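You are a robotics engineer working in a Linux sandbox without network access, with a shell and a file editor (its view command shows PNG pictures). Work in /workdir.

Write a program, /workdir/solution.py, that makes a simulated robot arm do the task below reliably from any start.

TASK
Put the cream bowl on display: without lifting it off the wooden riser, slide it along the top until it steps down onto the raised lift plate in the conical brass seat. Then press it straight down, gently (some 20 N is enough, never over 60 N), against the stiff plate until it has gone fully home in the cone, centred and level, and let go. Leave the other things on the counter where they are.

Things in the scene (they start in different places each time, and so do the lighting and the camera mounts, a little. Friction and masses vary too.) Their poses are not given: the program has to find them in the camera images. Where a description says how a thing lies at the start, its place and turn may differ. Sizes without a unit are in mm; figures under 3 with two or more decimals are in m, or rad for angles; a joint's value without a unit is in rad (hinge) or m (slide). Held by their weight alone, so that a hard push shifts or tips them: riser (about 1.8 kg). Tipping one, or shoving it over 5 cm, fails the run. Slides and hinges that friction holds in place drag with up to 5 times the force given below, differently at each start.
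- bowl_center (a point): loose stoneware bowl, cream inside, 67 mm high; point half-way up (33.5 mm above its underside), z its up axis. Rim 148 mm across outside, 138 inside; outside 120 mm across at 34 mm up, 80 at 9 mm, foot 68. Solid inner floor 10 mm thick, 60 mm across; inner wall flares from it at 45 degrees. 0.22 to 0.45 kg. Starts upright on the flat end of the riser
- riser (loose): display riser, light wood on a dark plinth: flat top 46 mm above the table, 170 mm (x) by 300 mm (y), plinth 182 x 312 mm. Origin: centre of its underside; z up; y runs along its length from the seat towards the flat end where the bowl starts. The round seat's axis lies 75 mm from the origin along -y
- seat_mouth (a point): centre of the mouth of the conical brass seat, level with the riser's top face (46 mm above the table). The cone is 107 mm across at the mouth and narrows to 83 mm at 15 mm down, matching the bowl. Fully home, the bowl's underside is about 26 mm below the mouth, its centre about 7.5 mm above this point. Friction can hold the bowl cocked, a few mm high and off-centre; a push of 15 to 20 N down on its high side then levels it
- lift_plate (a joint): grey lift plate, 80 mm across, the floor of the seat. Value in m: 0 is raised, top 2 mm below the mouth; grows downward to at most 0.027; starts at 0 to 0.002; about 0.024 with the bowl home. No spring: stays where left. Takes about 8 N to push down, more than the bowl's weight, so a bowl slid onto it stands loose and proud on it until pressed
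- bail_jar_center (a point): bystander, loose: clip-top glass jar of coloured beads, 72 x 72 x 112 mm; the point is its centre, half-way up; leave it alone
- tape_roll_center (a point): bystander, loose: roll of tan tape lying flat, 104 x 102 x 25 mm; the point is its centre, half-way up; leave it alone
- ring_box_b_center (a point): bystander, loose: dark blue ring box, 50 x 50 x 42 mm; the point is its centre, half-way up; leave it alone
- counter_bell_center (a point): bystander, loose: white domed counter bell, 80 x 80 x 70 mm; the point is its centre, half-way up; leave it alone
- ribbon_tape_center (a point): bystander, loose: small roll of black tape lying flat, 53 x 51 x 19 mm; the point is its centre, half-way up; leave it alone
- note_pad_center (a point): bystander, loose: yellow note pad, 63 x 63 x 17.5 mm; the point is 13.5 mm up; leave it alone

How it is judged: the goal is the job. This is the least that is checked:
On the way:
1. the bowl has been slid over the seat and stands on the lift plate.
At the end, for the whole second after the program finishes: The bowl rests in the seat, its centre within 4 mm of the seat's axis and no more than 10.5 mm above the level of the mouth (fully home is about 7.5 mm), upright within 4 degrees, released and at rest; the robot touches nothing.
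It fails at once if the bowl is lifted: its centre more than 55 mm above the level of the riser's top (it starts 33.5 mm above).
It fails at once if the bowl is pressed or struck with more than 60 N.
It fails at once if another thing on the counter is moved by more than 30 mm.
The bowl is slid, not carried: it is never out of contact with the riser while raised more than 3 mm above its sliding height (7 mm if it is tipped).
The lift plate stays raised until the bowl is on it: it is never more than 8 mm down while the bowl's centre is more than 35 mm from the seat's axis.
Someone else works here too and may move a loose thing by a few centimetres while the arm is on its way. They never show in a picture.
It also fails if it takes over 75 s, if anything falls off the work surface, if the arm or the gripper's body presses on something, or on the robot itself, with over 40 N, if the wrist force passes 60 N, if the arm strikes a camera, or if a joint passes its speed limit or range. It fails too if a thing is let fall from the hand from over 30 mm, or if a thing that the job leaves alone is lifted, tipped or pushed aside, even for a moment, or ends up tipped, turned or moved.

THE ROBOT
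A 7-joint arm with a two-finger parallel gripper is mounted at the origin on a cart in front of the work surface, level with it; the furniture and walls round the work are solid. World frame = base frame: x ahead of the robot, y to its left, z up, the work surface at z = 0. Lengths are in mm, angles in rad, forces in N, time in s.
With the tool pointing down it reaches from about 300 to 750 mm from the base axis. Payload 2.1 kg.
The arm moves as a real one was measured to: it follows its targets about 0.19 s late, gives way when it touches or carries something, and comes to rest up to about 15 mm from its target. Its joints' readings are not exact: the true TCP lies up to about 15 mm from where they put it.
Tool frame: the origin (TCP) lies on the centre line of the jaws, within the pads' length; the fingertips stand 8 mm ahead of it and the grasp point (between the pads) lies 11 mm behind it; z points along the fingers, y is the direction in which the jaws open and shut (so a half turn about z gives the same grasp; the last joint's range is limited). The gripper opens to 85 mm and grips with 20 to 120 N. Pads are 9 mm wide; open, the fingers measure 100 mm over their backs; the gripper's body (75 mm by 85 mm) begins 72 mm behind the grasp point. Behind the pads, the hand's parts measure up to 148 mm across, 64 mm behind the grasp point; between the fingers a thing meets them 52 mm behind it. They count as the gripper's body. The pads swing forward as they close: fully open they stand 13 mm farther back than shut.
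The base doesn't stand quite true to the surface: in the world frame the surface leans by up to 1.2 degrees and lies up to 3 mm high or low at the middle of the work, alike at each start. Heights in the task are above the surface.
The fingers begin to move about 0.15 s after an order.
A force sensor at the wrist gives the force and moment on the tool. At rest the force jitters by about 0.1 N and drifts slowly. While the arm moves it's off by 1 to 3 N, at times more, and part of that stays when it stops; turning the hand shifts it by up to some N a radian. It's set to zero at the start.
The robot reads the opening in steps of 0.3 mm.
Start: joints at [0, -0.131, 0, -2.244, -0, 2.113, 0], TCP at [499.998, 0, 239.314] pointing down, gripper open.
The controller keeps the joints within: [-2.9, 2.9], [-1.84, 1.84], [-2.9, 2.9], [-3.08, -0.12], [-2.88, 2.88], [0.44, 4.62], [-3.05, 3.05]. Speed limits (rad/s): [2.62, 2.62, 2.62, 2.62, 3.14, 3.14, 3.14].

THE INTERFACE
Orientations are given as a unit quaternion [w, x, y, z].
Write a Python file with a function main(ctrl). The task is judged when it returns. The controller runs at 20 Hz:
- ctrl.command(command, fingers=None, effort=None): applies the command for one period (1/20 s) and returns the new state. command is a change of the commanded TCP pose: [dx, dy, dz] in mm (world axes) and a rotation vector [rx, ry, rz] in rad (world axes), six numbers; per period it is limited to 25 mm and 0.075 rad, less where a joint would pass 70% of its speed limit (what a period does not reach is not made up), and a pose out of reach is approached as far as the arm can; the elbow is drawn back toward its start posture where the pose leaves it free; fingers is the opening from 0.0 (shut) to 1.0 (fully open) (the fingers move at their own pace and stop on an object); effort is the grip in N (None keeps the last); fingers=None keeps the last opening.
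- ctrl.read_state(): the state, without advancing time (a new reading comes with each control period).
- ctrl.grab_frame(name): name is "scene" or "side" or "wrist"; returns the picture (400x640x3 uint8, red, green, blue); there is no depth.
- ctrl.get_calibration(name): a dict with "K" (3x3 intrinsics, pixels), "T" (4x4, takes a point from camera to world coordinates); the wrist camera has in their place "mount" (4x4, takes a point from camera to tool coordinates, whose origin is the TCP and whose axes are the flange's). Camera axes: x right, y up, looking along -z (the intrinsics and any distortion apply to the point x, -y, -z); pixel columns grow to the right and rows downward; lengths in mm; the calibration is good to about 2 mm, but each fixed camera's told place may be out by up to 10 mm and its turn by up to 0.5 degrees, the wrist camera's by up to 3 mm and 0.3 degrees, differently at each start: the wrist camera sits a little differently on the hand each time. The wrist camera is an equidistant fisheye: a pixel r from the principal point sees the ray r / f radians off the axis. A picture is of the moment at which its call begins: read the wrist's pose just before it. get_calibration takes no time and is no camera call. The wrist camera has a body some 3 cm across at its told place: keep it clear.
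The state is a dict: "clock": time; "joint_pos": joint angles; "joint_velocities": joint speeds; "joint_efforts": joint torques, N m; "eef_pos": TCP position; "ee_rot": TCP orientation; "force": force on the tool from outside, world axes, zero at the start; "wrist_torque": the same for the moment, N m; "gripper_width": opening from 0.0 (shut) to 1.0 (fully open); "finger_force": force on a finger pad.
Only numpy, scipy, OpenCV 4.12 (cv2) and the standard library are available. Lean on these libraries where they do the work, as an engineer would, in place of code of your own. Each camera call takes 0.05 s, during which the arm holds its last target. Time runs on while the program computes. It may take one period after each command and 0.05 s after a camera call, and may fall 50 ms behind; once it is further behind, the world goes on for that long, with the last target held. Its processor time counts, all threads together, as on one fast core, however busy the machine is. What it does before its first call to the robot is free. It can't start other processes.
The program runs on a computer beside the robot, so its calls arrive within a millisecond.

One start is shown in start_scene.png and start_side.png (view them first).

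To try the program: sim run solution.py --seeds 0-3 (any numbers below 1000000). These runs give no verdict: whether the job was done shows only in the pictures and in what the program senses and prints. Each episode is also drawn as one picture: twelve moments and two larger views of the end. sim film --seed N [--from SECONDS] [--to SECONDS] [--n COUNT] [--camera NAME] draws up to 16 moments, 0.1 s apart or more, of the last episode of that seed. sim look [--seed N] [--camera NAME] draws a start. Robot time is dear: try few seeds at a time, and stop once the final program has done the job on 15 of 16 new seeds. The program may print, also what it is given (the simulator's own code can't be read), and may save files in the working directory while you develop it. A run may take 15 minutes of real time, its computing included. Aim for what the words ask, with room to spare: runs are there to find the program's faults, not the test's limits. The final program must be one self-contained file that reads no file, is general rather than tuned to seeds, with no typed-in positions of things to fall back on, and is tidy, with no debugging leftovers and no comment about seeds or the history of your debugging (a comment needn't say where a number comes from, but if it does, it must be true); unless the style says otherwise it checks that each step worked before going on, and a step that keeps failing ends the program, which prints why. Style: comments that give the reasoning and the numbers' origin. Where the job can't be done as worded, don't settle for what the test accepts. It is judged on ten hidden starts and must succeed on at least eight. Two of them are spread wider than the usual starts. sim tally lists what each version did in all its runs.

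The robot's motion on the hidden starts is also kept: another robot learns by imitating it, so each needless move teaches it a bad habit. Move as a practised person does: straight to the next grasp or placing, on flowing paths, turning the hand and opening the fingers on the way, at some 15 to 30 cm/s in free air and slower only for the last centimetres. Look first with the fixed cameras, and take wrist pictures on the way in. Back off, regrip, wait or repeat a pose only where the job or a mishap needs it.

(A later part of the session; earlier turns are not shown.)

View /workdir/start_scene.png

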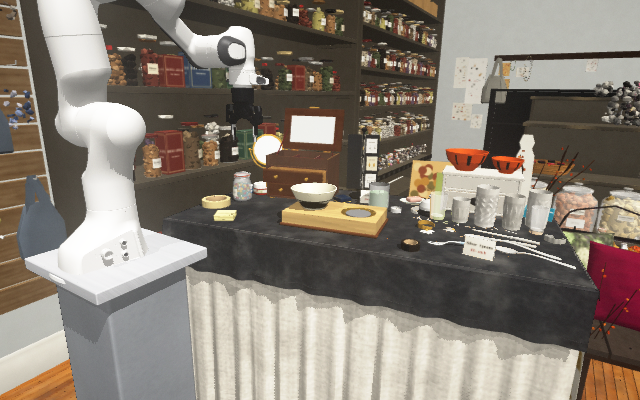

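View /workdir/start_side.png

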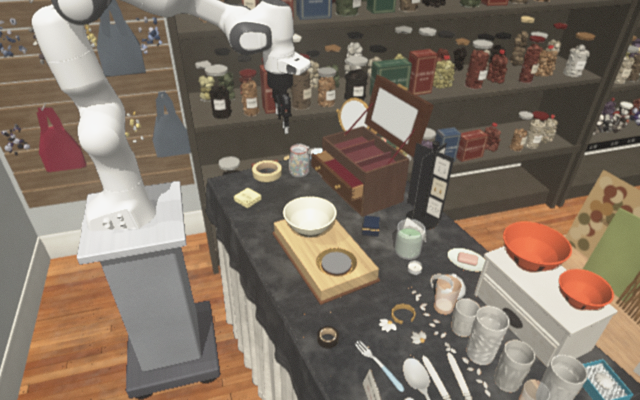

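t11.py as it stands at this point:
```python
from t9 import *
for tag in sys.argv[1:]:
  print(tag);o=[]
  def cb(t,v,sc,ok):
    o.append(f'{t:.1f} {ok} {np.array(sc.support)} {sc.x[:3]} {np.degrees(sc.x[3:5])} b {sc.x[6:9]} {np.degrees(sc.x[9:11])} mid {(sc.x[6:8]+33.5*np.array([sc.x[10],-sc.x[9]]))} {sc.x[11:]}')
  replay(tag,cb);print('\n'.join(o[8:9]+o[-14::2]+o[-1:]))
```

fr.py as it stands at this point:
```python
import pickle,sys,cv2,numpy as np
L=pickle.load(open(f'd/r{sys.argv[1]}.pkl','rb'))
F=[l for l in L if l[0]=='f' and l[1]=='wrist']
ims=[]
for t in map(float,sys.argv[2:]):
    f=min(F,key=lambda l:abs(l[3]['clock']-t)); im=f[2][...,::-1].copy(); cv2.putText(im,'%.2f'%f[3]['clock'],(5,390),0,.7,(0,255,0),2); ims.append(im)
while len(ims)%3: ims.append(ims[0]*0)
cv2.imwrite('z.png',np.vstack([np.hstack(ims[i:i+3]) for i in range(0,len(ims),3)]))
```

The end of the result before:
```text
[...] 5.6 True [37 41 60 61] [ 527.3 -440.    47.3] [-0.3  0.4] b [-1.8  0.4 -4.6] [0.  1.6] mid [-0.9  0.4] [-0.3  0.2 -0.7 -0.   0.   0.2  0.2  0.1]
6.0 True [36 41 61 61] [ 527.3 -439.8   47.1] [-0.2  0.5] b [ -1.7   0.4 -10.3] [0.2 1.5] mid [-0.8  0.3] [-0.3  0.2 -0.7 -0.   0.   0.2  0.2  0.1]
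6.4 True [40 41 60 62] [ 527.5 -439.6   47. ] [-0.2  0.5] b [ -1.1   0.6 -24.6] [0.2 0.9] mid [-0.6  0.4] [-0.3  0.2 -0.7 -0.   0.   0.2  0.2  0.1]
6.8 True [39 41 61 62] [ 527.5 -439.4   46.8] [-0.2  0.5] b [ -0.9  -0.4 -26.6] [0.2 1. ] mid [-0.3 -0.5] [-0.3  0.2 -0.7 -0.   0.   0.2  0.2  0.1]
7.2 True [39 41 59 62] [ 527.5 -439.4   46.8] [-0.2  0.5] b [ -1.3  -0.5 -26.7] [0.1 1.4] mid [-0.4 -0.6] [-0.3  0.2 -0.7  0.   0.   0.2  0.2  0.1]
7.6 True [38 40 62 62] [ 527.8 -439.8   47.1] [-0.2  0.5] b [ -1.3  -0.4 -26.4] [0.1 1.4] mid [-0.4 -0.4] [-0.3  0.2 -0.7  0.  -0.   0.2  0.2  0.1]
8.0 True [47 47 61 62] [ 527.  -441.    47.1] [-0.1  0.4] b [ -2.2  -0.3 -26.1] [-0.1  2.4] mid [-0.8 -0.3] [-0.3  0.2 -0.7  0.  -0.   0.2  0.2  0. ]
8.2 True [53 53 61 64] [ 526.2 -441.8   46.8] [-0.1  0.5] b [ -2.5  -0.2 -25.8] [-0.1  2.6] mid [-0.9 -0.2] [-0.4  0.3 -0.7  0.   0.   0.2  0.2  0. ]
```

```bash
cd /workdir; sed -i 's/(z > -58)/(z > -78)/' part_vision.py; python3 t11.py 225140 242841 249026 224670 | awk 'NR%10==1||NR%10==2||NR%10==4||NR%10==7||NR%10==0'; python3 fr.py 249026 1.0 1.2 1.4 5.8 7.8 8.0
```

View /workdir/z.png

```text
225140
1.8 True [38 41 89 94] [ 460.5 -276.2   50.5] [-0.3 -0.1] b [ 11.3 161.4   0.2] [ 0.1 -0.1] mid [ 11.2 161.4] [ 0.3 -0.1 -0.3 -0.1  0.3  0.2 -0.2 -0.1]
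5.4 True [41 41 65 67] [ 458.9 -276.8   48.3] [0.1 0.2] b [  1.    0.4 -11.5] [-0.5 -0.1] mid [1.  0.7] [ 0.3 -0.1 -0.3 -0.1  0.3  0.2 -0.2 -0.1]
6.6 True [40 41 63 67] [ 458.9 -276.8   47.7] [0.2 0.2] b [  0.5  -1.5 -25.5] [-1.7 -0.5] mid [ 0.2 -0.5] [ 0.3 -0.1 -0.3 -0.1  0.3  0.2 -0.2 -0. ]
7.6 True [65 66 71 72] [ 457.9 -278.9   47.7] [0.3 0.2] b [  0.1  -0.8 -25.2] [-1.5 -0.1] mid [0.1 0.1] [ 0.3 -0.1 -0.3 -0.1  0.3  0.2 -0.2 -0. ]
242841
1.8 True [44 44 89 91] [ 558.3 -393.3   48.4] [ 0.  -0.1] b [ -3.6 126.1  -0.2] [0.4 0.1] mid [ -3.5 125.9] [ 0.   0.2 -0.5 -0.2  0.1  0.  -0.3  0.1]
5.8 True [39 39 63 63] [ 557.4 -393.1   47.1] [-0.2  0.3] b [ 1.5 -0.6 -6. ] [ 0.4 -0.2] mid [ 1.4 -0.8] [-0.   0.1 -0.5 -0.2  0.1  0.1 -0.3 -0.1]
7.0 True [41 41 64 64] [ 557.6 -392.6   46.7] [-0.1  0.3] b [  0.5   0.1 -26.4] [ 0.2 -0.5] mid [ 0.3 -0. ] [-0.   0.1 -0.5 -0.1  0.1  0.1 -0.3 -0.1]
8.0 True [49 51 65 65] [ 556.8 -394.6   46.9] [-0.1  0.3] b [  0.4   0.  -26.1] [-0.2 -0.3] mid [0.2 0.1] [-0.   0.1 -0.5 -0.1  0.1  0.2 -0.3 -0.1]
249026
1.8 True [43 44 89 89] [ 515.1 -405.    46.6] [0.1 0.1] b [ -5.8 128.9   0.2] [-0.3 -0.1] mid [ -5.8 129. ] [-0.4 -0.4  0.4 -0.2  0.   0.1 -0.4 -0. ]
5.8 True [42 42 63 63] [ 514.7 -404.7   45.5] [0.1 0.5] b [ -5.2  -2.  -15.7] [-1.2  2.5] mid [-3.8 -1.3] [-0.4 -0.5  0.4 -0.1 -0.1  0.2 -0.4 -0.2]
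7.0 True [42 42 64 64] [ 514.5 -404.8   45. ] [0.3 0.5] b [ -2.7  -1.  -26.2] [-1.5  2.9] mid [-1.  -0.1] [-0.4 -0.5  0.4 -0.1 -0.1  0.2 -0.4 -0.2]
8.0 True [61 63 66 66] [ 513.4 -406.5   45.8] [0.4 0.5] b [ -0.7  -1.5 -24.9] [-2.1  1.1] mid [-0.1 -0.3] [-0.4 -0.5  0.4 -0.1  0.   0.2 -0.3 -0.2]
224670
1.8 True [45 49 88 89] [ 527.4 -440.9   48.8] [-0.  -0.1] b [-11.6 119.6  -0.2] [-0.  0.] mid [-11.5 119.6] [-0.2  0.2 -0.7 -0.2  0.1  0.1  0.1  0.4]
6.0 True [38 41 61 61] [ 527.3 -439.8   47.1] [-0.2  0.4] b [ -1.4   0.5 -10.2] [0.3 1.2] mid [-0.7  0.3] [-0.3  0.2 -0.7 -0.   0.   0.2  0.2  0.1]
7.2 True [40 41 59 62] [ 527.5 -439.4   46.7] [-0.2  0.5] b [ -1.2  -0.5 -26.7] [0.1 1.4] mid [-0.4 -0.5] [-0.3  0.2 -0.7 -0.   0.   0.3  0.2  0.1]
8.2 True [61 62 61 64] [ 526.2 -441.9   46.8] [-0.   0.5] b [ -0.5  -0.1 -25.5] [-0.   0.9] mid [ 0.  -0.1] [-0.3  0.3 -0.7 -0.   0.1  0.3  0.3  0. ]
```

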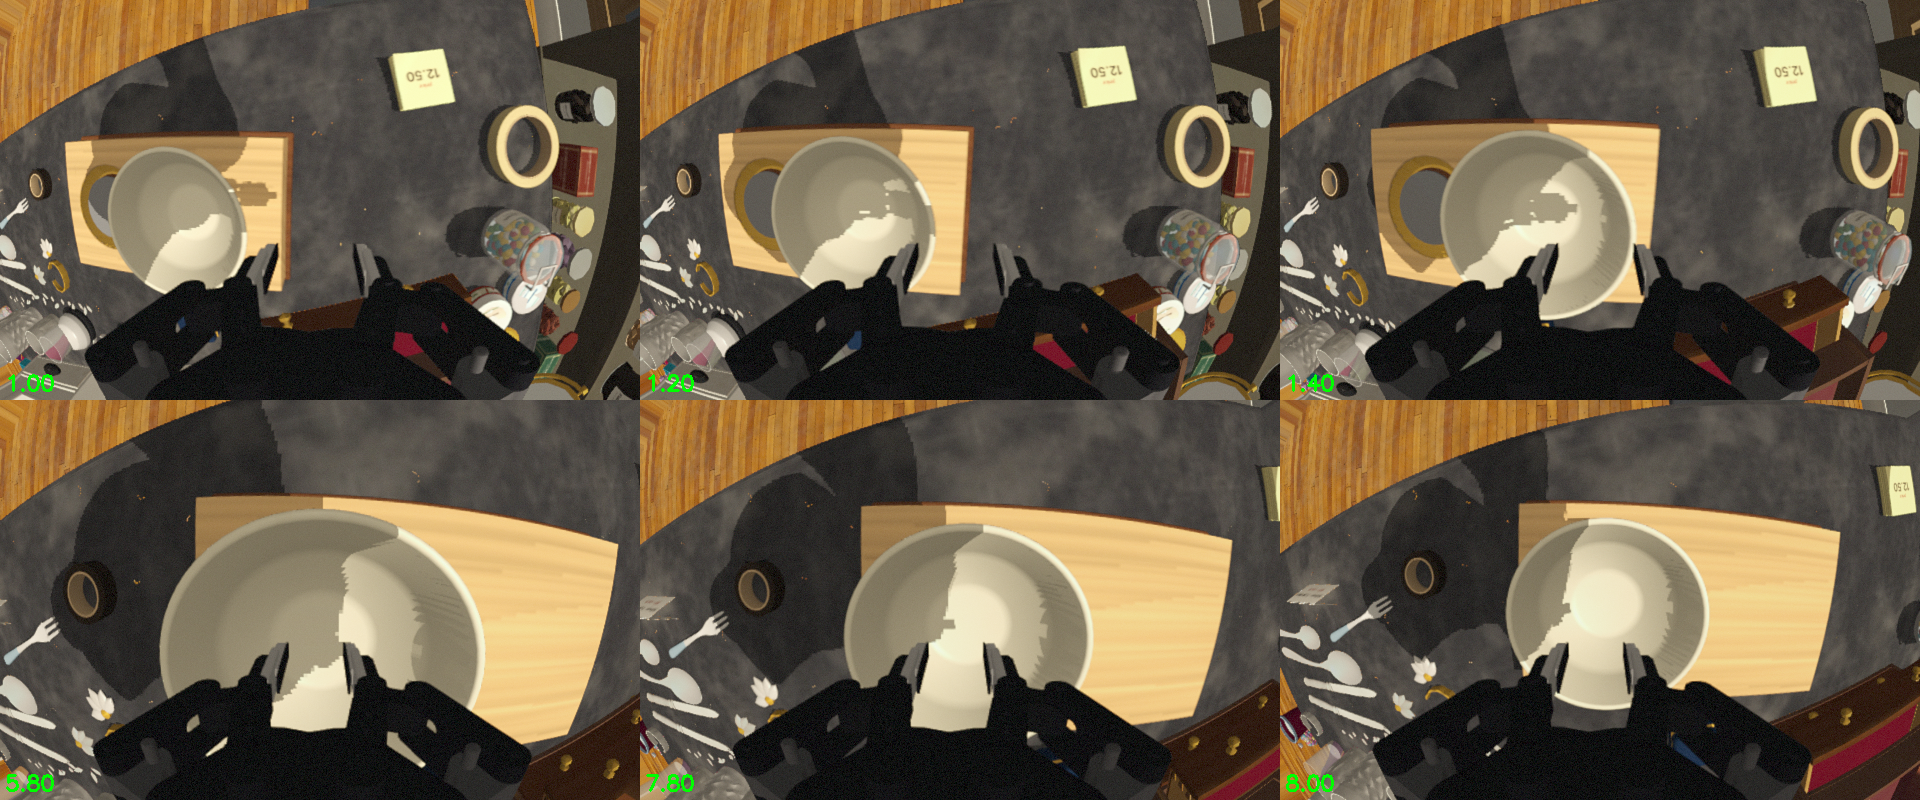

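```bash
cd /workdir; cat > solution.py <<'E'
"""Slide the bowl along the riser into the brass seat and press it home.

The half-open fingers go down inside the bowl until they hang just over its
floor. Drawn towards the seat, the leading finger tows the bowl by the foot of
its inner wall: low down, so it does not tip, and with no grip that could lift
it. Over the seat the same fingers press on the floor, so the job is one visit.

The side camera says where to go. From then on the wrist camera follows the
edges of bowl and riser five times a second. Units are mm, rad, N and s.
"""
import copy
from collections import deque

import cv2
import numpy as np
from scipy.spatial.transform import Rotation

cv2.setNumThreads(1)

# Sizes from the task description. The seat frame has its origin at the centre
# of the mouth and the riser's axes, so the bowl starts at +y.
RISER_TOP = 46.0
RISER_CORNERS = np.array([[-85.0, -75.0], [85.0, -75.0], [85.0, 225.0], [-85.0, 225.0]])
MOUTH_R, PLATE_R = 53.5, 40.0
RIM_R, RIM_Z = 74.0, 67.0
BOWL_PROFILE = ((9.0, 40.0), (34.0, 60.0), (RIM_Z, RIM_R))   # (height, outer radius)
FLOOR_Z = 10.0      # inner floor above the bowl's underside
PLATE_Z = -3.0      # raised plate: 2 mm below the mouth, and starts 0 to 2 mm down
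HOME_Z = -26.0      # underside of the bowl when fully home
TIP = 8.0           # fingertips ahead of the TCP
FULL_OPENING = 85.0


class Failure(Exception):
    """A step that did not work; the message says why."""


def norm(v):
    return float(np.linalg.norm(v))


def limited(v, length):
    return v * min(1.0, length / (norm(v) + 1e-9))


def rotation(rotvec):
    return cv2.Rodrigues(np.asarray(rotvec, float))[0]


def tool_pose(state):
    T = np.eye(4)
    T[:3, :3] = Rotation.from_quat(np.roll(state["ee_rot"], -1)).as_matrix()
    T[:3, 3] = state["eef_pos"]
    return T


# -------------------------------------------------------------------- seeing

class View:
    """One picture together with the pose of the camera that took it."""

    def __init__(self, image, calibration, state):
        self.image = image
        self.K = np.asarray(calibration["K"])
        self.on_wrist = "mount" in calibration
        self.tool = tool_pose(state)
        self.opening = FULL_OPENING * state["gripper_width"]
        T = self.tool @ calibration["mount"] if self.on_wrist else np.asarray(calibration["T"])
        self.axes, self.eye = T[:3, :3] * [1, -1, -1], T[:3, 3]

    def project(self, points):
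        c = (points - self.eye) @ self.axes
        if self.on_wrist:   # equidistant fisheye
            r = np.hypot(c[..., 0], c[..., 1]) + 1e-9
            scale = np.arctan2(r, c[..., 2]) / r
        else:
            scale = 1 / c[..., 2]
        return c[..., :2] * scale[..., None] * np.diag(self.K)[:2] + self.K[:2, 2]

    def colours(self, pixels):
        return cv2.remap(self.image, pixels.astype(np.float32), None,
                         cv2.INTER_LINEAR).astype(np.float32)

    def sees(self, points):
        """Which points are inside this wrist picture and not behind the hand."""
        pixels = self.project(points)
        size = np.array(self.image.shape[1::-1])
        inside = np.all((pixels > 6) & (pixels < size - 7), axis=1)
        # Where each ray passes the camera's side of the fingers, in the tool frame.
        # The hand's outline there is drawn generously; it widens upward.
        eye = (self.eye - self.tool[:3, 3]) @ self.tool[:3, :3]
        ray = (points - self.eye) @ self.tool[:3, :3]
        s = (-12.0 - eye[0]) / np.maximum(ray[:, 0], 1e-6)
        y, z = np.abs(eye[1] + s * ray[:, 1]), eye[2] + s * ray[:, 2]
        half_width = np.interp(z, [-60, -25, TIP], [80, self.opening / 2 + 25, self.opening / 2 + 15])
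        between_fingers = (y < 0.3 * self.opening) & (z > -78)
        return inside & (between_fingers | (s > 1) | (z > TIP + 12) | (y > half_width))


# How well two colours, just inside and outside an outline, suit that outline
# (0 to 1). Mostly ratios are compared, so shadows and exposure matter little.
# In the pictures, warmth is about 0.15 on the bowl, 0.45 on wood, 0.7 on brass.

def warmth(c):
    return (c[..., 0] - c[..., 2]) / (c[..., 0] + 10)


def drop(a, b, channel):
    return np.log((a[..., channel] + 20) / (b[..., channel] + 20))


def rim_contrast(inside, outside):
    """Cream against the warmer wood or the darker cloth."""
    step = np.maximum((warmth(outside) - warmth(inside)) / 0.15, drop(inside, outside, 1) / 0.6)
    return np.clip(step, 0, 1) * (inside[..., 1] > 75) * (warmth(inside) < 0.36)


def wood_contrast(inside, outside):
    """Wood against the cloth or the plinth."""
    return np.clip(drop(inside, outside, 1) / 0.6, 0, 1) * (warmth(inside) > 0.22)


def mouth_contrast(inside, outside):
    """Brass, which has hardly any blue, against wood."""
    step = drop(outside, inside, 2) / 0.4
    return np.clip(step, 0, 1) * (warmth(outside) > 0.22) * (warmth(inside) > 0.3)


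def plate_contrast(inside, outside):
    """The grey plate against brass."""
    return np.clip((warmth(outside) - warmth(inside)) / 0.25, 0, 1) * (inside[..., 2] > 60)


class Outline:
    """Points along a level edge in its owner's frame, with their outward normals."""

    def __init__(self, points, normals, height, contrast):
        self.points = np.c_[points, np.full(len(points), height)]
        self.normals = np.c_[normals, np.zeros(len(points))]
        self.contrast = contrast


def circle(radius, height, count, contrast):
    angle = np.linspace(0, 2 * np.pi, count, endpoint=False)
    normals = np.c_[np.cos(angle), np.sin(angle)]
    return Outline(radius * normals, normals, height, contrast)


def riser_border():
    points, normals = [], []
    for a, b in zip(RISER_CORNERS, np.roll(RISER_CORNERS, -1, axis=0)):
        along = (b - a) / norm(b - a)
        for s in np.arange(5.0, norm(b - a), 8.0):
            points.append(a + s * along)
            normals.append([along[1], -along[0]])
    return Outline(points, normals, 0.0, wood_contrast)


def waves(outline):
    """Eight ways for a circle to be out of true: 2 or 3 waves, outward or upward."""
    angle = np.arctan2(outline.normals[:, 1], outline.normals[:, 0])[:, None]
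    return np.dstack([wave(k * angle) * direction for k in (2, 3) for wave in (np.cos, np.sin)
                      for direction in (outline.normals, np.array([0, 0, 1.0]))])


# Measured in wrist pictures: the rim's visible edge lies 1.7 mm below its stated
# height and is some 0.6 mm out of true; the brass shows 1.2 mm beyond the mouth.
RIM = circle(RIM_R - 0.2, RIM_Z - 1.7, 90, rim_contrast)
RIM_WAVES = waves(RIM)
MOUTH = circle(MOUTH_R + 1.2, 0.0, 48, mouth_contrast)
PLATE = circle(PLATE_R, PLATE_Z, 32, plate_contrast)
BORDER = riser_border()


class TopView:
    """A picture redrawn as a map of one level plane, to slide outlines over."""
    CELL = 4.0
    STRADDLE = 4.5      # colours are compared this far to either side of an edge

    def __init__(self, view, centre, z, reach, outline_size):
        reach, self.margin = int(reach / self.CELL), int(outline_size / self.CELL) + 3
        ticks = self.CELL * np.arange(-reach - self.margin, reach + self.margin + 1)
        x, y = np.meshgrid(ticks + centre[0], ticks + centre[1], indexing="ij")
        colours = view.colours(view.project(np.dstack([x, y, np.full_like(x, z)])))
        self.windows = np.lib.stride_tricks.sliding_window_view(
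            colours, (2 * reach + 1,) * 2, axis=(0, 1)).transpose(0, 1, 3, 4, 2)
        inner = slice(self.margin, -self.margin)
        self.places = np.dstack([x, y])[inner, inner]

    def score(self, outline, yaw=0.0, every=2):
        """Mean contrast along the outline, for its origin at each of self.places."""
        R = rotation([0, 0, yaw])[:2]
        points, normals = outline.points[::every] @ R.T, outline.normals[::every] @ R.T
        sides = []
        for sign in (-1, 1):
            cells = np.rint((points + sign * self.STRADDLE * normals) / self.CELL).astype(int)
            sides.append(self.windows[tuple((cells + self.margin).T)])
        return outline.contrast(*sides).mean(axis=0)

    def best(self, score):
        index = np.unravel_index(np.argmax(score), score.shape)
        return self.places[index], float(score[index])


class Scene:
    """Poses of riser and bowl, kept up to date by a Kalman filter on their edges.

    x[0:3] seat mouth in the world, x[3:5] lean of the riser, x[5] its yaw,
    x[6:9] underside of the bowl in the seat frame, x[9:11] tilt of the bowl,
    x[11:] the rim's waves, which would otherwise read as 2 to 3 degrees of tilt.
    The bowl is held relative to the seat because both show in the same picture:
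    errors of the arm's readings and of the camera's mount then cancel.
    """
    # At first: readings and surface as untrue as the task says, bowl flat on the riser.
    FIRST_SPREAD = np.array([10, 10, 10, .02, .02, .06, 10, 10, .4, .008, .008] + [0.6] * 8)
    # Between pictures the riser seems to creep, as the readings' error changes.
    RISER_DRIFT = [1.0, 1.0, 0.7, .002, .002, .002]

    def __init__(self, seat, yaw, bowl):
        self.x = np.zeros(len(self.FIRST_SPREAD))
        self.x[2] = RISER_TOP
        self.place(seat, yaw, bowl)

    def place(self, seat, yaw, rim_centre):
        self.x[:2], self.x[5] = seat, yaw
        R, origin = self.riser_pose()
        self.x[6:8] = ((np.append(rim_centre, origin[2] + RIM_Z) - origin) @ R)[:2]
        self.P = np.diag(self.FIRST_SPREAD ** 2)

    @property
    def seat(self):
        return self.x[:3].copy()

    @property
    def lean(self):
        """Which way and how far the bowl's axis leans, in the seat frame."""
        return np.array([self.x[10], -self.x[9]])

    @property
    def foot(self):
        """Where the bowl stands, in the seat frame.

        The rim's centre is seen better than its tilt, so up to 3 degrees of
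        tilt are put down to misreading.
        """
        return self.x[6:8] + RIM_Z * limited(self.lean, np.radians(3))

    def riser_pose(self, x=None):
        x = self.x if x is None else x
        return rotation([x[3], x[4], 0]) @ rotation([0, 0, x[5]]), x[:3]

    def bowl_pose(self, x=None):
        x = self.x if x is None else x
        R, origin = self.riser_pose(x)
        return R @ rotation([x[9], x[10], 0]), origin + R @ x[6:9]

    def world_points(self, outline, x=None):
        x = self.x if x is None else x
        if outline is RIM:
            R, origin = self.bowl_pose(x)
            return (RIM.points + RIM_WAVES @ x[11:]) @ R.T + origin
        R, origin = self.riser_pose(x)
        return outline.points @ R.T + origin

    def visible(self, view, outline):
        """Which of the outline's points should show as a clean edge."""
        points = self.world_points(outline)
        seen = view.sees(points)
        R, origin = self.bowl_pose()
        eye = (view.eye - origin) @ R
        if outline is RIM:
            # Where the outer wall (23 degrees off upright) shows, cream meets cream.
            ray = eye - outline.points
            return seen & (np.sum(ray * outline.normals, axis=1) < 0.4 * ray[:, 2])
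        local = (points - origin) @ R
        for height, radius in BOWL_PROFILE:
            s = (height - local[:, 2:]) / (eye[2] - local[:, 2:])
            crossing = local + s * (eye - local)
            seen &= (np.hypot(crossing[:, 0], crossing[:, 1]) > radius + 3) | (s[:, 0] < 0)
        if outline is BORDER:
            # Likewise wood meets wood where a side of the riser faces the camera.
            R, origin = self.riser_pose()
            ray = (view.eye - origin) @ R - outline.points
            seen &= np.sum(ray * outline.normals, axis=1) < 0.01 * ray[:, 2]
        return seen

    def find_edges(self, view, outline, search):
        """Look across the outline, `search` pixels each way, for its real edge.

        Returns which points were found, their pixels and normals, and how many were sought.
        """
        points = self.world_points(outline)
        pixels = view.project(points)
        R = (self.bowl_pose() if outline is RIM else self.riser_pose())[0]
        along = view.project(points + 0.1 * np.cross([0, 0, 1.0], outline.normals) @ R.T) - pixels
        normals = np.c_[-along[:, 1], along[:, 0]] / np.linalg.norm(along, axis=1)[:, None]
        # Half-pixel samples; the contrast is judged 2 pixels to either side.
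        offsets = np.arange(-search - 3, search + 3.1, 0.5)
        profile = view.colours(pixels[:, None] + offsets[:, None] * normals[:, None])
        slope = np.linalg.norm(profile[:, 2:] - profile[:, :-2], axis=2)
        contrast = outline.contrast(profile[:, 2:-10], profile[:, 10:-2])
        peak = np.argmax((contrast > 0.5) * contrast * slope[:, 5:-5], axis=1)
        rows = np.arange(len(pixels))
        near = peak[:, None] + 5 + np.arange(-3, 4)
        weight = slope[rows[:, None], near] ** 2 + 1e-6
        offset = np.sum(weight * offsets[near + 1], axis=1) / weight.sum(axis=1)
        seen = self.visible(view, outline)
        found = seen & (contrast[rows, peak] > 0.5)
        return found, (pixels + offset[:, None] * normals)[found], normals[found], seen.sum()

    def fit(self, view, shift, rise=0.0, tilt=0.0, searches=(18, 9, 3)):
        """Update from a wrist picture; the bowl may since have shifted, risen and tilted so much.

        Returns the share of edge points that agree, for the worse of bowl and
        riser. Under a half, the picture is not believed: nothing changes and 0 is returned.
        """
        outlines = (RIM, MOUTH, BORDER)
        # A towed bowl also turns a little, and its waves with it.
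        drift = self.RISER_DRIFT + [shift, shift, rise, tilt, tilt] + [0.015 * shift] * 8
        prior, prior_weight = self.x, np.linalg.inv(self.P + np.diag(np.square(drift)))
        for search in searches:
            found, edges, normals, sought = zip(*(self.find_edges(view, o, search) for o in outlines))
            edges, normals = np.vstack(edges), np.vstack(normals)

            def misfit(x):
                points = np.vstack([self.world_points(o, x)[f] for o, f in zip(outlines, found)])
                return np.sum((view.project(points) - edges) * normals, axis=1)

            error = start = misfit(self.x)
            J = np.array([(misfit(self.x + d) - start) / d.sum()
                          for d in np.diag(self.FIRST_SPREAD * 1e-3)]).T
            for scale in np.geomspace(search, 0.5, 6):
                # Robust weights, narrowed step by step, shed the edges of shadows.
                # An edge point counts as good to only 1 pixel, as neighbours err together.
                weighted = J.T / (1 + (error / scale) ** 2) ** 2
                information = prior_weight + weighted @ J
                step = np.linalg.solve(information, prior_weight @ (prior - self.x) - weighted @ start)
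                error = start + J @ step
            self.x = self.x + step
        on_rim, on_riser = np.split(np.abs(error) < 1.0, [found[0].sum()])
        support = min(on_rim.sum() / max(sought[0], 30), on_riser.sum() / max(sum(sought[1:]), 30))
        if support < 0.5:
            self.x = prior
            return 0.0
        self.P = np.linalg.inv(information)
        return support

    def search(self, view, reach=72.0):
        """Find riser and bowl anew, within `reach` of where they were believed to be."""
        top = TopView(view, self.seat, self.x[2], reach, norm(RISER_CORNERS[2]))
        seat_score = top.score(MOUTH) + top.score(PLATE)
        options = [(*top.best(seat_score + 3 * top.score(BORDER, yaw, 3)), yaw)
                   for yaw in self.x[5] + np.radians(np.arange(-24, 25, 4))]
        seat, _, yaw = max(options, key=lambda option: option[1])
        top = TopView(view, self.bowl_pose()[1], self.x[2] + RIM_Z, reach, RIM_R)
        self.place(seat, yaw, top.best(top.score(RIM))[0])

    def watch(self, view):
        """Follow the untouched things, which someone else may move. Returns whether they were seen."""
        fresh = copy.deepcopy(self)
        support = self.fit(view, shift=1.0, searches=(7, 3))
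        if support < 0.8:
            fresh.search(view)
            if fresh.fit(view, shift=1.0, searches=(9, 5, 3)) > support * 1.1:
                self.x, self.P = fresh.x, fresh.P
                return True
        return support > 0


def survey(view):
    """Find seat and bowl anywhere in the arm's reach (300 to 750 mm); None if they don't show."""
    options = []
    for y in (-400, 0, 400):
        top = TopView(view, (520, y), RISER_TOP, 240, MOUTH_R + 2)
        options.append(top.best(top.score(MOUTH, every=3) * top.score(PLATE)))
    seat, seat_score = max(options, key=lambda option: option[1])
    top = TopView(view, seat, RISER_TOP + RIM_Z, RISER_CORNERS[2, 1], RIM_R)
    off_the_seat = np.linalg.norm(top.places - seat, axis=2) > MOUTH_R
    bowl, bowl_score = top.best(top.score(RIM, every=3) * off_the_seat)
    if seat_score < 0.25 or bowl_score < 0.4:
        return None
    away = bowl - seat      # roughly along the riser; the wrist camera does the rest
    return Scene(seat, np.arctan2(-away[0], away[1]), bowl)


# -------------------------------------------------------------------- moving

PERIOD = 0.05
# The arm's links as modified Denavit-Hartenberg rows (a, d, alpha in quarter
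# turns); they reproduce the TCP that the robot reports.
LINKS = ((0, 333, 0), (0, 0, -1), (0, 316, 1), (82.5, 0, 1), (-82.5, 384, -1), (0, 0, 1), (88, 0, 1))
FLANGE = 107.0
# Rounded from a fit to recorded joint torques: after a dead time the arm acts as
# springs and dampers at the joints and at the flange, with dry friction.
# Torques in N m, lengths in mm.
JOINT_SPRING = np.diag([40, 30, 45, 25, 35, 25, 10.0])
JOINT_DAMPER = np.diag([4, 6, 5, 5, 3, 2, 0.7])
FLANGE_SPRING = np.diag([400e-6] * 3 + [15.0] * 3)
FLANGE_DAMPER = np.diag([37e-6] * 3 + [2.3] * 3)
DEAD_TIME, LAG = 0.12, 0.22
# Less than the fit gives at the elbow: too much there lifts the hand as a slide begins.
FRICTION = np.array([0.9, 1.3, 0.8, 0.35, 0.7, 0.6, 0.3])


def jacobians(state):
    """Jacobians of the TCP and of the flange."""
    R, p, axes, origins = np.eye(3), np.zeros(3), [], []
    for (a, d, quarters), angle in zip(LINKS, state["joint_pos"]):
        p = p + a * R[:, 0]
        R = R @ rotation([quarters * np.pi / 2, 0, 0]) @ rotation([0, 0, angle])
        p = p + d * R[:, 2]
        axes.append(R[:, 2])
        origins.append(p)
    return [np.vstack([np.cross(axes, point - np.array(origins)).T, np.transpose(axes)])
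            for point in (state["eef_pos"], p + FLANGE * R[:, 2])]


def toward(error, top_speed, braking=400.0, closing=5.0):
    """Velocity that closes `error` and arrives at rest."""
    return limited(closing * error, min(top_speed, np.sqrt(2 * braking * norm(error))))


class Arm:
    """Makes the soft, sticky arm follow a smooth reference path, LAG behind it.

    Poses are 6-vectors: position, and a rotation vector from the first attitude.
    """

    def __init__(self, ctrl):
        self.ctrl = ctrl
        self.state = ctrl.read_state()
        self.first_attitude = Rotation.from_matrix(tool_pose(self.state)[:3, :3])
        self.ref, self.sent = self.pose, self.pose
        self.rate, self.trim = np.zeros(6), np.zeros(6)
        self.slip = np.zeros(7)         # which way each joint last moved, -1 to 1
        self.turn = np.zeros(3)         # wanted attitude
        self.opening = FULL_OPENING     # wanted opening
        self.trail = deque(maxlen=10)
        self.steps = 0

    @property
    def clock(self):
        return self.state["clock"]

    @property
    def position(self):
        return np.array(self.state["eef_pos"])

    @property
    def force(self):
        return np.array(self.state["force"])

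    @property
    def pose(self):
        return np.r_[self.position, self.turn_to(tool_pose(self.state)[:3, :3])]

    def turn_to(self, R):
        return (Rotation.from_matrix(R) * self.first_attitude.inv()).as_rotvec()

    def picture(self, name):
        state = self.ctrl.read_state()
        view = View(self.ctrl.grab_frame(name), self.ctrl.get_calibration(name), state)
        self.state = self.ctrl.read_state()
        return view

    def lead(self, dt, pressing):
        """How far the target must run ahead of the reference to beat friction and load."""
        J, Jf = jacobians(self.state)
        give = J @ np.linalg.inv(JOINT_SPRING + Jf.T @ FLANGE_SPRING @ Jf)
        joint_rate = np.linalg.pinv(J) @ self.rate
        # Friction changes sides within about 2 mrad of travel.
        self.slip += (np.sign(joint_rate) - self.slip) * np.minimum(np.abs(joint_rate) * dt / 0.002, 0.6)
        drag = FRICTION * self.slip + (JOINT_DAMPER + Jf.T @ FLANGE_DAMPER @ Jf) @ joint_rate
        lead = give @ drag - (LAG - DEAD_TIME) * self.rate
        if pressing:
            # A load from below also bends the arm sideways; cancelling that keeps the push vertical.
            sag = give @ J[2]
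            lead += np.r_[sag[:2], 0, sag[3:]] / sag[2] * min(0.0, self.ref[2] - self.position[2])
        return lead

    def step(self, velocity, pressing=False):
        """Move on at `velocity`; every third step returns a wrist picture.

        While `pressing`, the arm is used as a spring: its position is not corrected.
        """
        self.steps += 1
        look = self.steps % 3 == 0
        dt = PERIOD * (2 if look else 1)    # the picture takes a period too
        self.rate[:3] += limited(velocity - self.rate[:3], 800 * dt)
        self.rate[3:] += limited(limited(4 * (self.turn - self.ref[3:]), 0.6) - self.rate[3:], 3 * dt)

        self.trail.append(np.r_[self.clock, self.ref])
        times, *refs = np.array(self.trail).T
        error = np.array([np.interp(self.clock - LAG, times, ref) for ref in refs]) - self.pose
        error[:3] = 0 if pressing else np.clip(error[:3], -6, 6)
        self.trim += 2.5 * dt * error       # gains modest enough for the dead time
        target = self.ref + self.rate * dt / 2 + self.lead(dt, pressing) + self.trim + 0.4 * error
        self.ref = self.ref + self.rate * dt

        # Stay inside the controller's 25 mm and 0.075 rad a period.
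        move = limited(target[:3] - self.sent[:3], 24)
        attitude = Rotation.from_rotvec(self.sent[3:])
        twist = limited((Rotation.from_rotvec(target[3:]) * attitude.inv()).as_rotvec(), 0.07)
        self.sent = np.r_[self.sent[:3] + move, (Rotation.from_rotvec(twist) * attitude).as_rotvec()]
        self.state = self.ctrl.command(np.r_[move, twist], fingers=self.opening / FULL_OPENING, effort=60)
        return self.picture("wrist") if look else None


# ------------------------------------------------------------------- the job

# The fingers' backs span 15 mm more than the opening, and the floor is 60 mm across.
TOWING_OPENING = 44.0       # fills the floor, so the bowl has little play
PRESSING_OPENING = 32.0     # clear of the wall, so the tips land on the floor
HOVER = FLOOR_Z + TIP + 1.5     # TCP over the bowl's underside while towing
PRESS_FORCE = 20.0          # "some 20 N is enough"
MOST_FORCE = 48.0           # the plate may drag with 5 x 8 N; the limit is 60 N


def look_round(arm):
    for camera in ("side", "wrist"):
        scene = survey(arm.picture(camera))
        if scene:
            return scene
    raise Failure("the seat and the bowl show in neither the side nor the wrist camera")


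def slide_axes(scene):
    """Axes in the riser's top, with y running from the seat to the bowl."""
    x, y = scene.foot
    return scene.riser_pose()[0] @ rotation([0, 0, np.arctan2(-x, y)])


def reach_in(arm, scene):
    """Sweep over to the bowl and down into it, turning the jaws along the slide."""
    arm.opening = TOWING_OPENING
    seen, deadline = False, arm.clock + 10
    while arm.clock < deadline:
        goal = scene.bowl_pose()[1] + [0, 0, HOVER]
        miss = goal - arm.position
        if seen and norm(miss[:2]) < 7 and miss[2] > -4:
            return
        arm.turn = arm.turn_to(slide_axes(scene) @ np.diag([1.0, -1.0, -1.0]))
        error = goal - arm.ref[:3]
        # A funnel: the fingers pass the rim, 57 mm up, only when near the middle
        # of a bowl that the last picture showed.
        clearance = np.interp(norm(error[:2]), [8, 30, 80, 300], [0, 60, 80, 170])
        error[2] += clearance if seen else max(clearance, 90)
        view = arm.step(np.r_[toward(error[:2], 230), toward(error[2:], 170, 300, 4.5)])
        if view:
            seen = scene.watch(view)
    raise Failure("the hand did not get into the bowl" if seen else "the wrist camera lost the bowl")


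def slide(arm, scene):
    """Tow the bowl until the pictures show it level with the seat's axis."""
    axes = slide_axes(scene)
    bowl = np.array([0.0, norm(scene.foot)])
    ahead = ((arm.position - scene.seat) @ axes)[1] - bowl[1]   # hand relative to bowl
    tare, ease, lost = arm.force, 0.0, 0
    start = arm.clock
    while arm.clock < start + 10:
        # A finger jammed on the wall bears down and tips the bowl: then hold it a little higher.
        _, pull, load = (arm.force - tare) @ axes
        if pull > 15:
            raise Failure(f"the bowl is stuck {bowl[1]:.0f} mm from the seat")
        ease = np.clip(ease + 0.2 * np.clip(load - np.clip(pull, 1.0, 2.0), -0.3, 2.0), 0, 5)
        # The bowl tips onto the plate as its middle passes the mouth and lies flat 34 mm later.
        step_down = np.interp(bowl[1], [MOUTH_R - 34, MOUTH_R], [PLATE_Z, 0])
        # It trails behind the finger, so steer against its drift from the line.
        goal = np.array([np.clip(-1.5 * bowl[0], -8, 8), ahead - 0.5, HOVER + step_down + ease])
        error = goal - (arm.ref[:3] - scene.seat) @ axes
        speed = min(90, 30 + 120 * (arm.clock - start))
        view = arm.step(axes @ np.r_[3 * error[0], toward(error[1:2], speed, 120, 3.5), 5 * error[2]])
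        if not view:
            continue
        hand = ((view.tool[:3, 3] - scene.seat) @ axes)[1]
        to_seat_frame = (scene.riser_pose()[0].T @ axes)[:2, :2]
        towed = min(0.0, hand - min(ahead, -4.0) - bowl[1])     # at least 4 mm of play
        scene.x[6:8] += to_seat_frame @ [0, towed]
        over_mouth = bowl[1] + towed < MOUTH_R + 20
        seen = scene.fit(view, shift=4.0, rise=2.0 * over_mouth, tilt=0.04 * over_mouth)
        lost = 0 if seen else lost + 1
        if lost > 4:
            raise Failure("the wrist camera lost the bowl during the slide")
        bowl = scene.foot @ to_seat_frame
        ahead = hand - bowl[1]
        if seen and bowl[1] < 2.0:
            return
    raise Failure(f"the slide stopped {bowl[1]:.0f} mm short of the seat")


def bring_to_seat(arm, scene):
    """Slide until the bowl stands on the plate, near enough for the cone to centre it."""
    for _ in range(3):
        slide(arm, scene)
        if norm(scene.foot) < 5.0:
            return
    raise Failure(f"the bowl stays {norm(scene.foot):.0f} mm off the seat's axis")


def press(arm, scene, place, limit):
    """Press down at `place` until the bowl gives no further under `limit` newtons."""
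    heights, drag, touching = deque(maxlen=5), 0.0, False
    start = arm.clock
    while arm.clock < start + 12:
        force = arm.force
        depth = arm.position[2] - scene.seat[2] - FLOOR_Z - TIP     # of the bowl's underside
        touching = touching or force[2] > 5
        if touching and HOME_Z + 9 < depth < PLATE_Z - 6:
            # Mid-stroke only the plate resists; 10 N more than that seats the bowl.
            drag = max(drag, force[2])
            limit = np.clip(drag + 10, PRESS_FORCE, MOST_FORCE)
        heights.append(depth)
        if force[2] > limit - 2 and len(heights) == heights.maxlen and np.ptp(heights) < 0.4:
            return
        if touching:    # give way sideways, beyond the sensor's error, so the cone can centre the bowl
            across = limited(3 * (force[:2] - limited(force[:2], 1.5)), 10)
        else:
            across = toward(place - arm.ref[:2], 40)
        # The arm yields about 1.4 mm/N, so this settles on the force without overshoot.
        speed = min(35, 10 + 60 * (arm.clock - start))
        view = arm.step(np.r_[across, np.clip(3.5 * (force[2] - limit), -speed, speed)], touching)
        if view:
            scene.fit(view, shift=1.5, rise=6.0, tilt=0.04)
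    raise Failure("the bowl did not come to rest under the press")


def let_go(arm, scene):
    """Unload and rise until the far rim shows between the fingers. Returns whether the bowl was seen."""
    low = arm.position
    goal = low + [0, 0, 115]
    seen, deadline = False, arm.clock + 5
    while arm.clock < deadline:
        loaded = arm.ref[2] < low[2]
        view = arm.step(toward(goal - arm.ref[:3], 100 if loaded else 200), loaded)
        if view:
            seen = scene.fit(view, shift=1.5, rise=2.0, tilt=0.04)
            if seen and goal[2] - view.tool[2, 3] < 20:
                break
    return seen


def press_high_side(arm, scene):
    """Level a cocked bowl with the shut fingers, at the edge of its floor on the high side."""
    arm.opening = 0.0
    R, origin = scene.bowl_pose()
    offset = -25.0 * limited(scene.lean / np.radians(2), 1.0)
    goal = origin + R @ np.r_[offset, FLOOR_Z + TIP + 8]
    deadline = arm.clock + 4
    while norm(goal - arm.position) > 5 and arm.clock < deadline:
        error = goal - arm.ref[:3]
        view = arm.step(np.r_[toward(error[:2], 100), toward(error[2:], 150, 300, 4.5)])
        if view:
            scene.fit(view, shift=1.0, rise=1.0, tilt=0.02)
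    press(arm, scene, goal[:2], PRESS_FORCE)


def seating(scene):
    """Whether the bowl is home, with a margin on the task's 4 mm, 3 mm and 4 degrees, and its pose in words."""
    off = norm(scene.x[6:8] + RIM_Z / 2 * scene.lean)
    high, tilt = scene.x[8] - HOME_Z, np.degrees(norm(scene.lean))
    return (off < 2.5 and high < 2.0 and tilt < 3.0,
            f"{off:.1f} mm off the axis, {high:.1f} mm above home, tilted {tilt:.1f} degrees")


def do_job(arm):
    scene = look_round(arm)
    reach_in(arm, scene)
    bring_to_seat(arm, scene)
    arm.opening = PRESSING_OPENING
    press(arm, scene, scene.seat[:2] + limited(arm.ref[:2] - scene.seat[:2], 5), MOST_FORCE)
    for tries_left in (3, 2, 1, 0):
        if not let_go(arm, scene):
            raise Failure("the bowl was pressed, but the wrist camera could not check it")
        home, words = seating(scene)
        if home:
            return words
        if tries_left:
            press_high_side(arm, scene)
    raise Failure(f"the bowl will not go home: {words}")


def withdraw(arm):
    """After a failure, leave the hand clear of the bowl."""
    goal = arm.position
    goal[2] = max(goal[2], RISER_TOP + RIM_Z + 50)
    deadline = arm.clock + 3
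    while norm(goal - arm.ref[:3]) > 2 and arm.clock < deadline:
        arm.step(toward(goal - arm.ref[:3], 150), arm.force[2] > 5)


def main(ctrl):
    arm = Arm(ctrl)
    try:
        print("Done: the bowl is home,", do_job(arm))
    except Failure as failure:
        print("Stopped:", failure)
        withdraw(arm)
E
cat > logp.py <<'E'


import sys
np.set_printoptions(precision=1, suppress=True, linewidth=250)
_A=[];_ai=Arm.__init__
def _init(s,c): _ai(s,c);_A.append(s)
Arm.__init__=_init
_fit=Scene.fit
def _f(s,view,*a,**k):
    r=_fit(s,view,*a,**k);arm=_A[0]
    print(sys._getframe(1).f_code.co_name[:7],f"{arm.clock:.2f} {r:.2f}",'seat',s.x[:3],'bowl',s.x[6:9],np.degrees(s.x[9:11]),'foot',s.foot,'hand',(view.tool[:3,3]-s.bowl_pose()[1])@s.riser_pose()[0],'F',arm.force)
    return r
Scene.fit=_f
E
cat solution.py logp.py rec.py > dev.py; sim run dev.py --seeds 2,4,5
```

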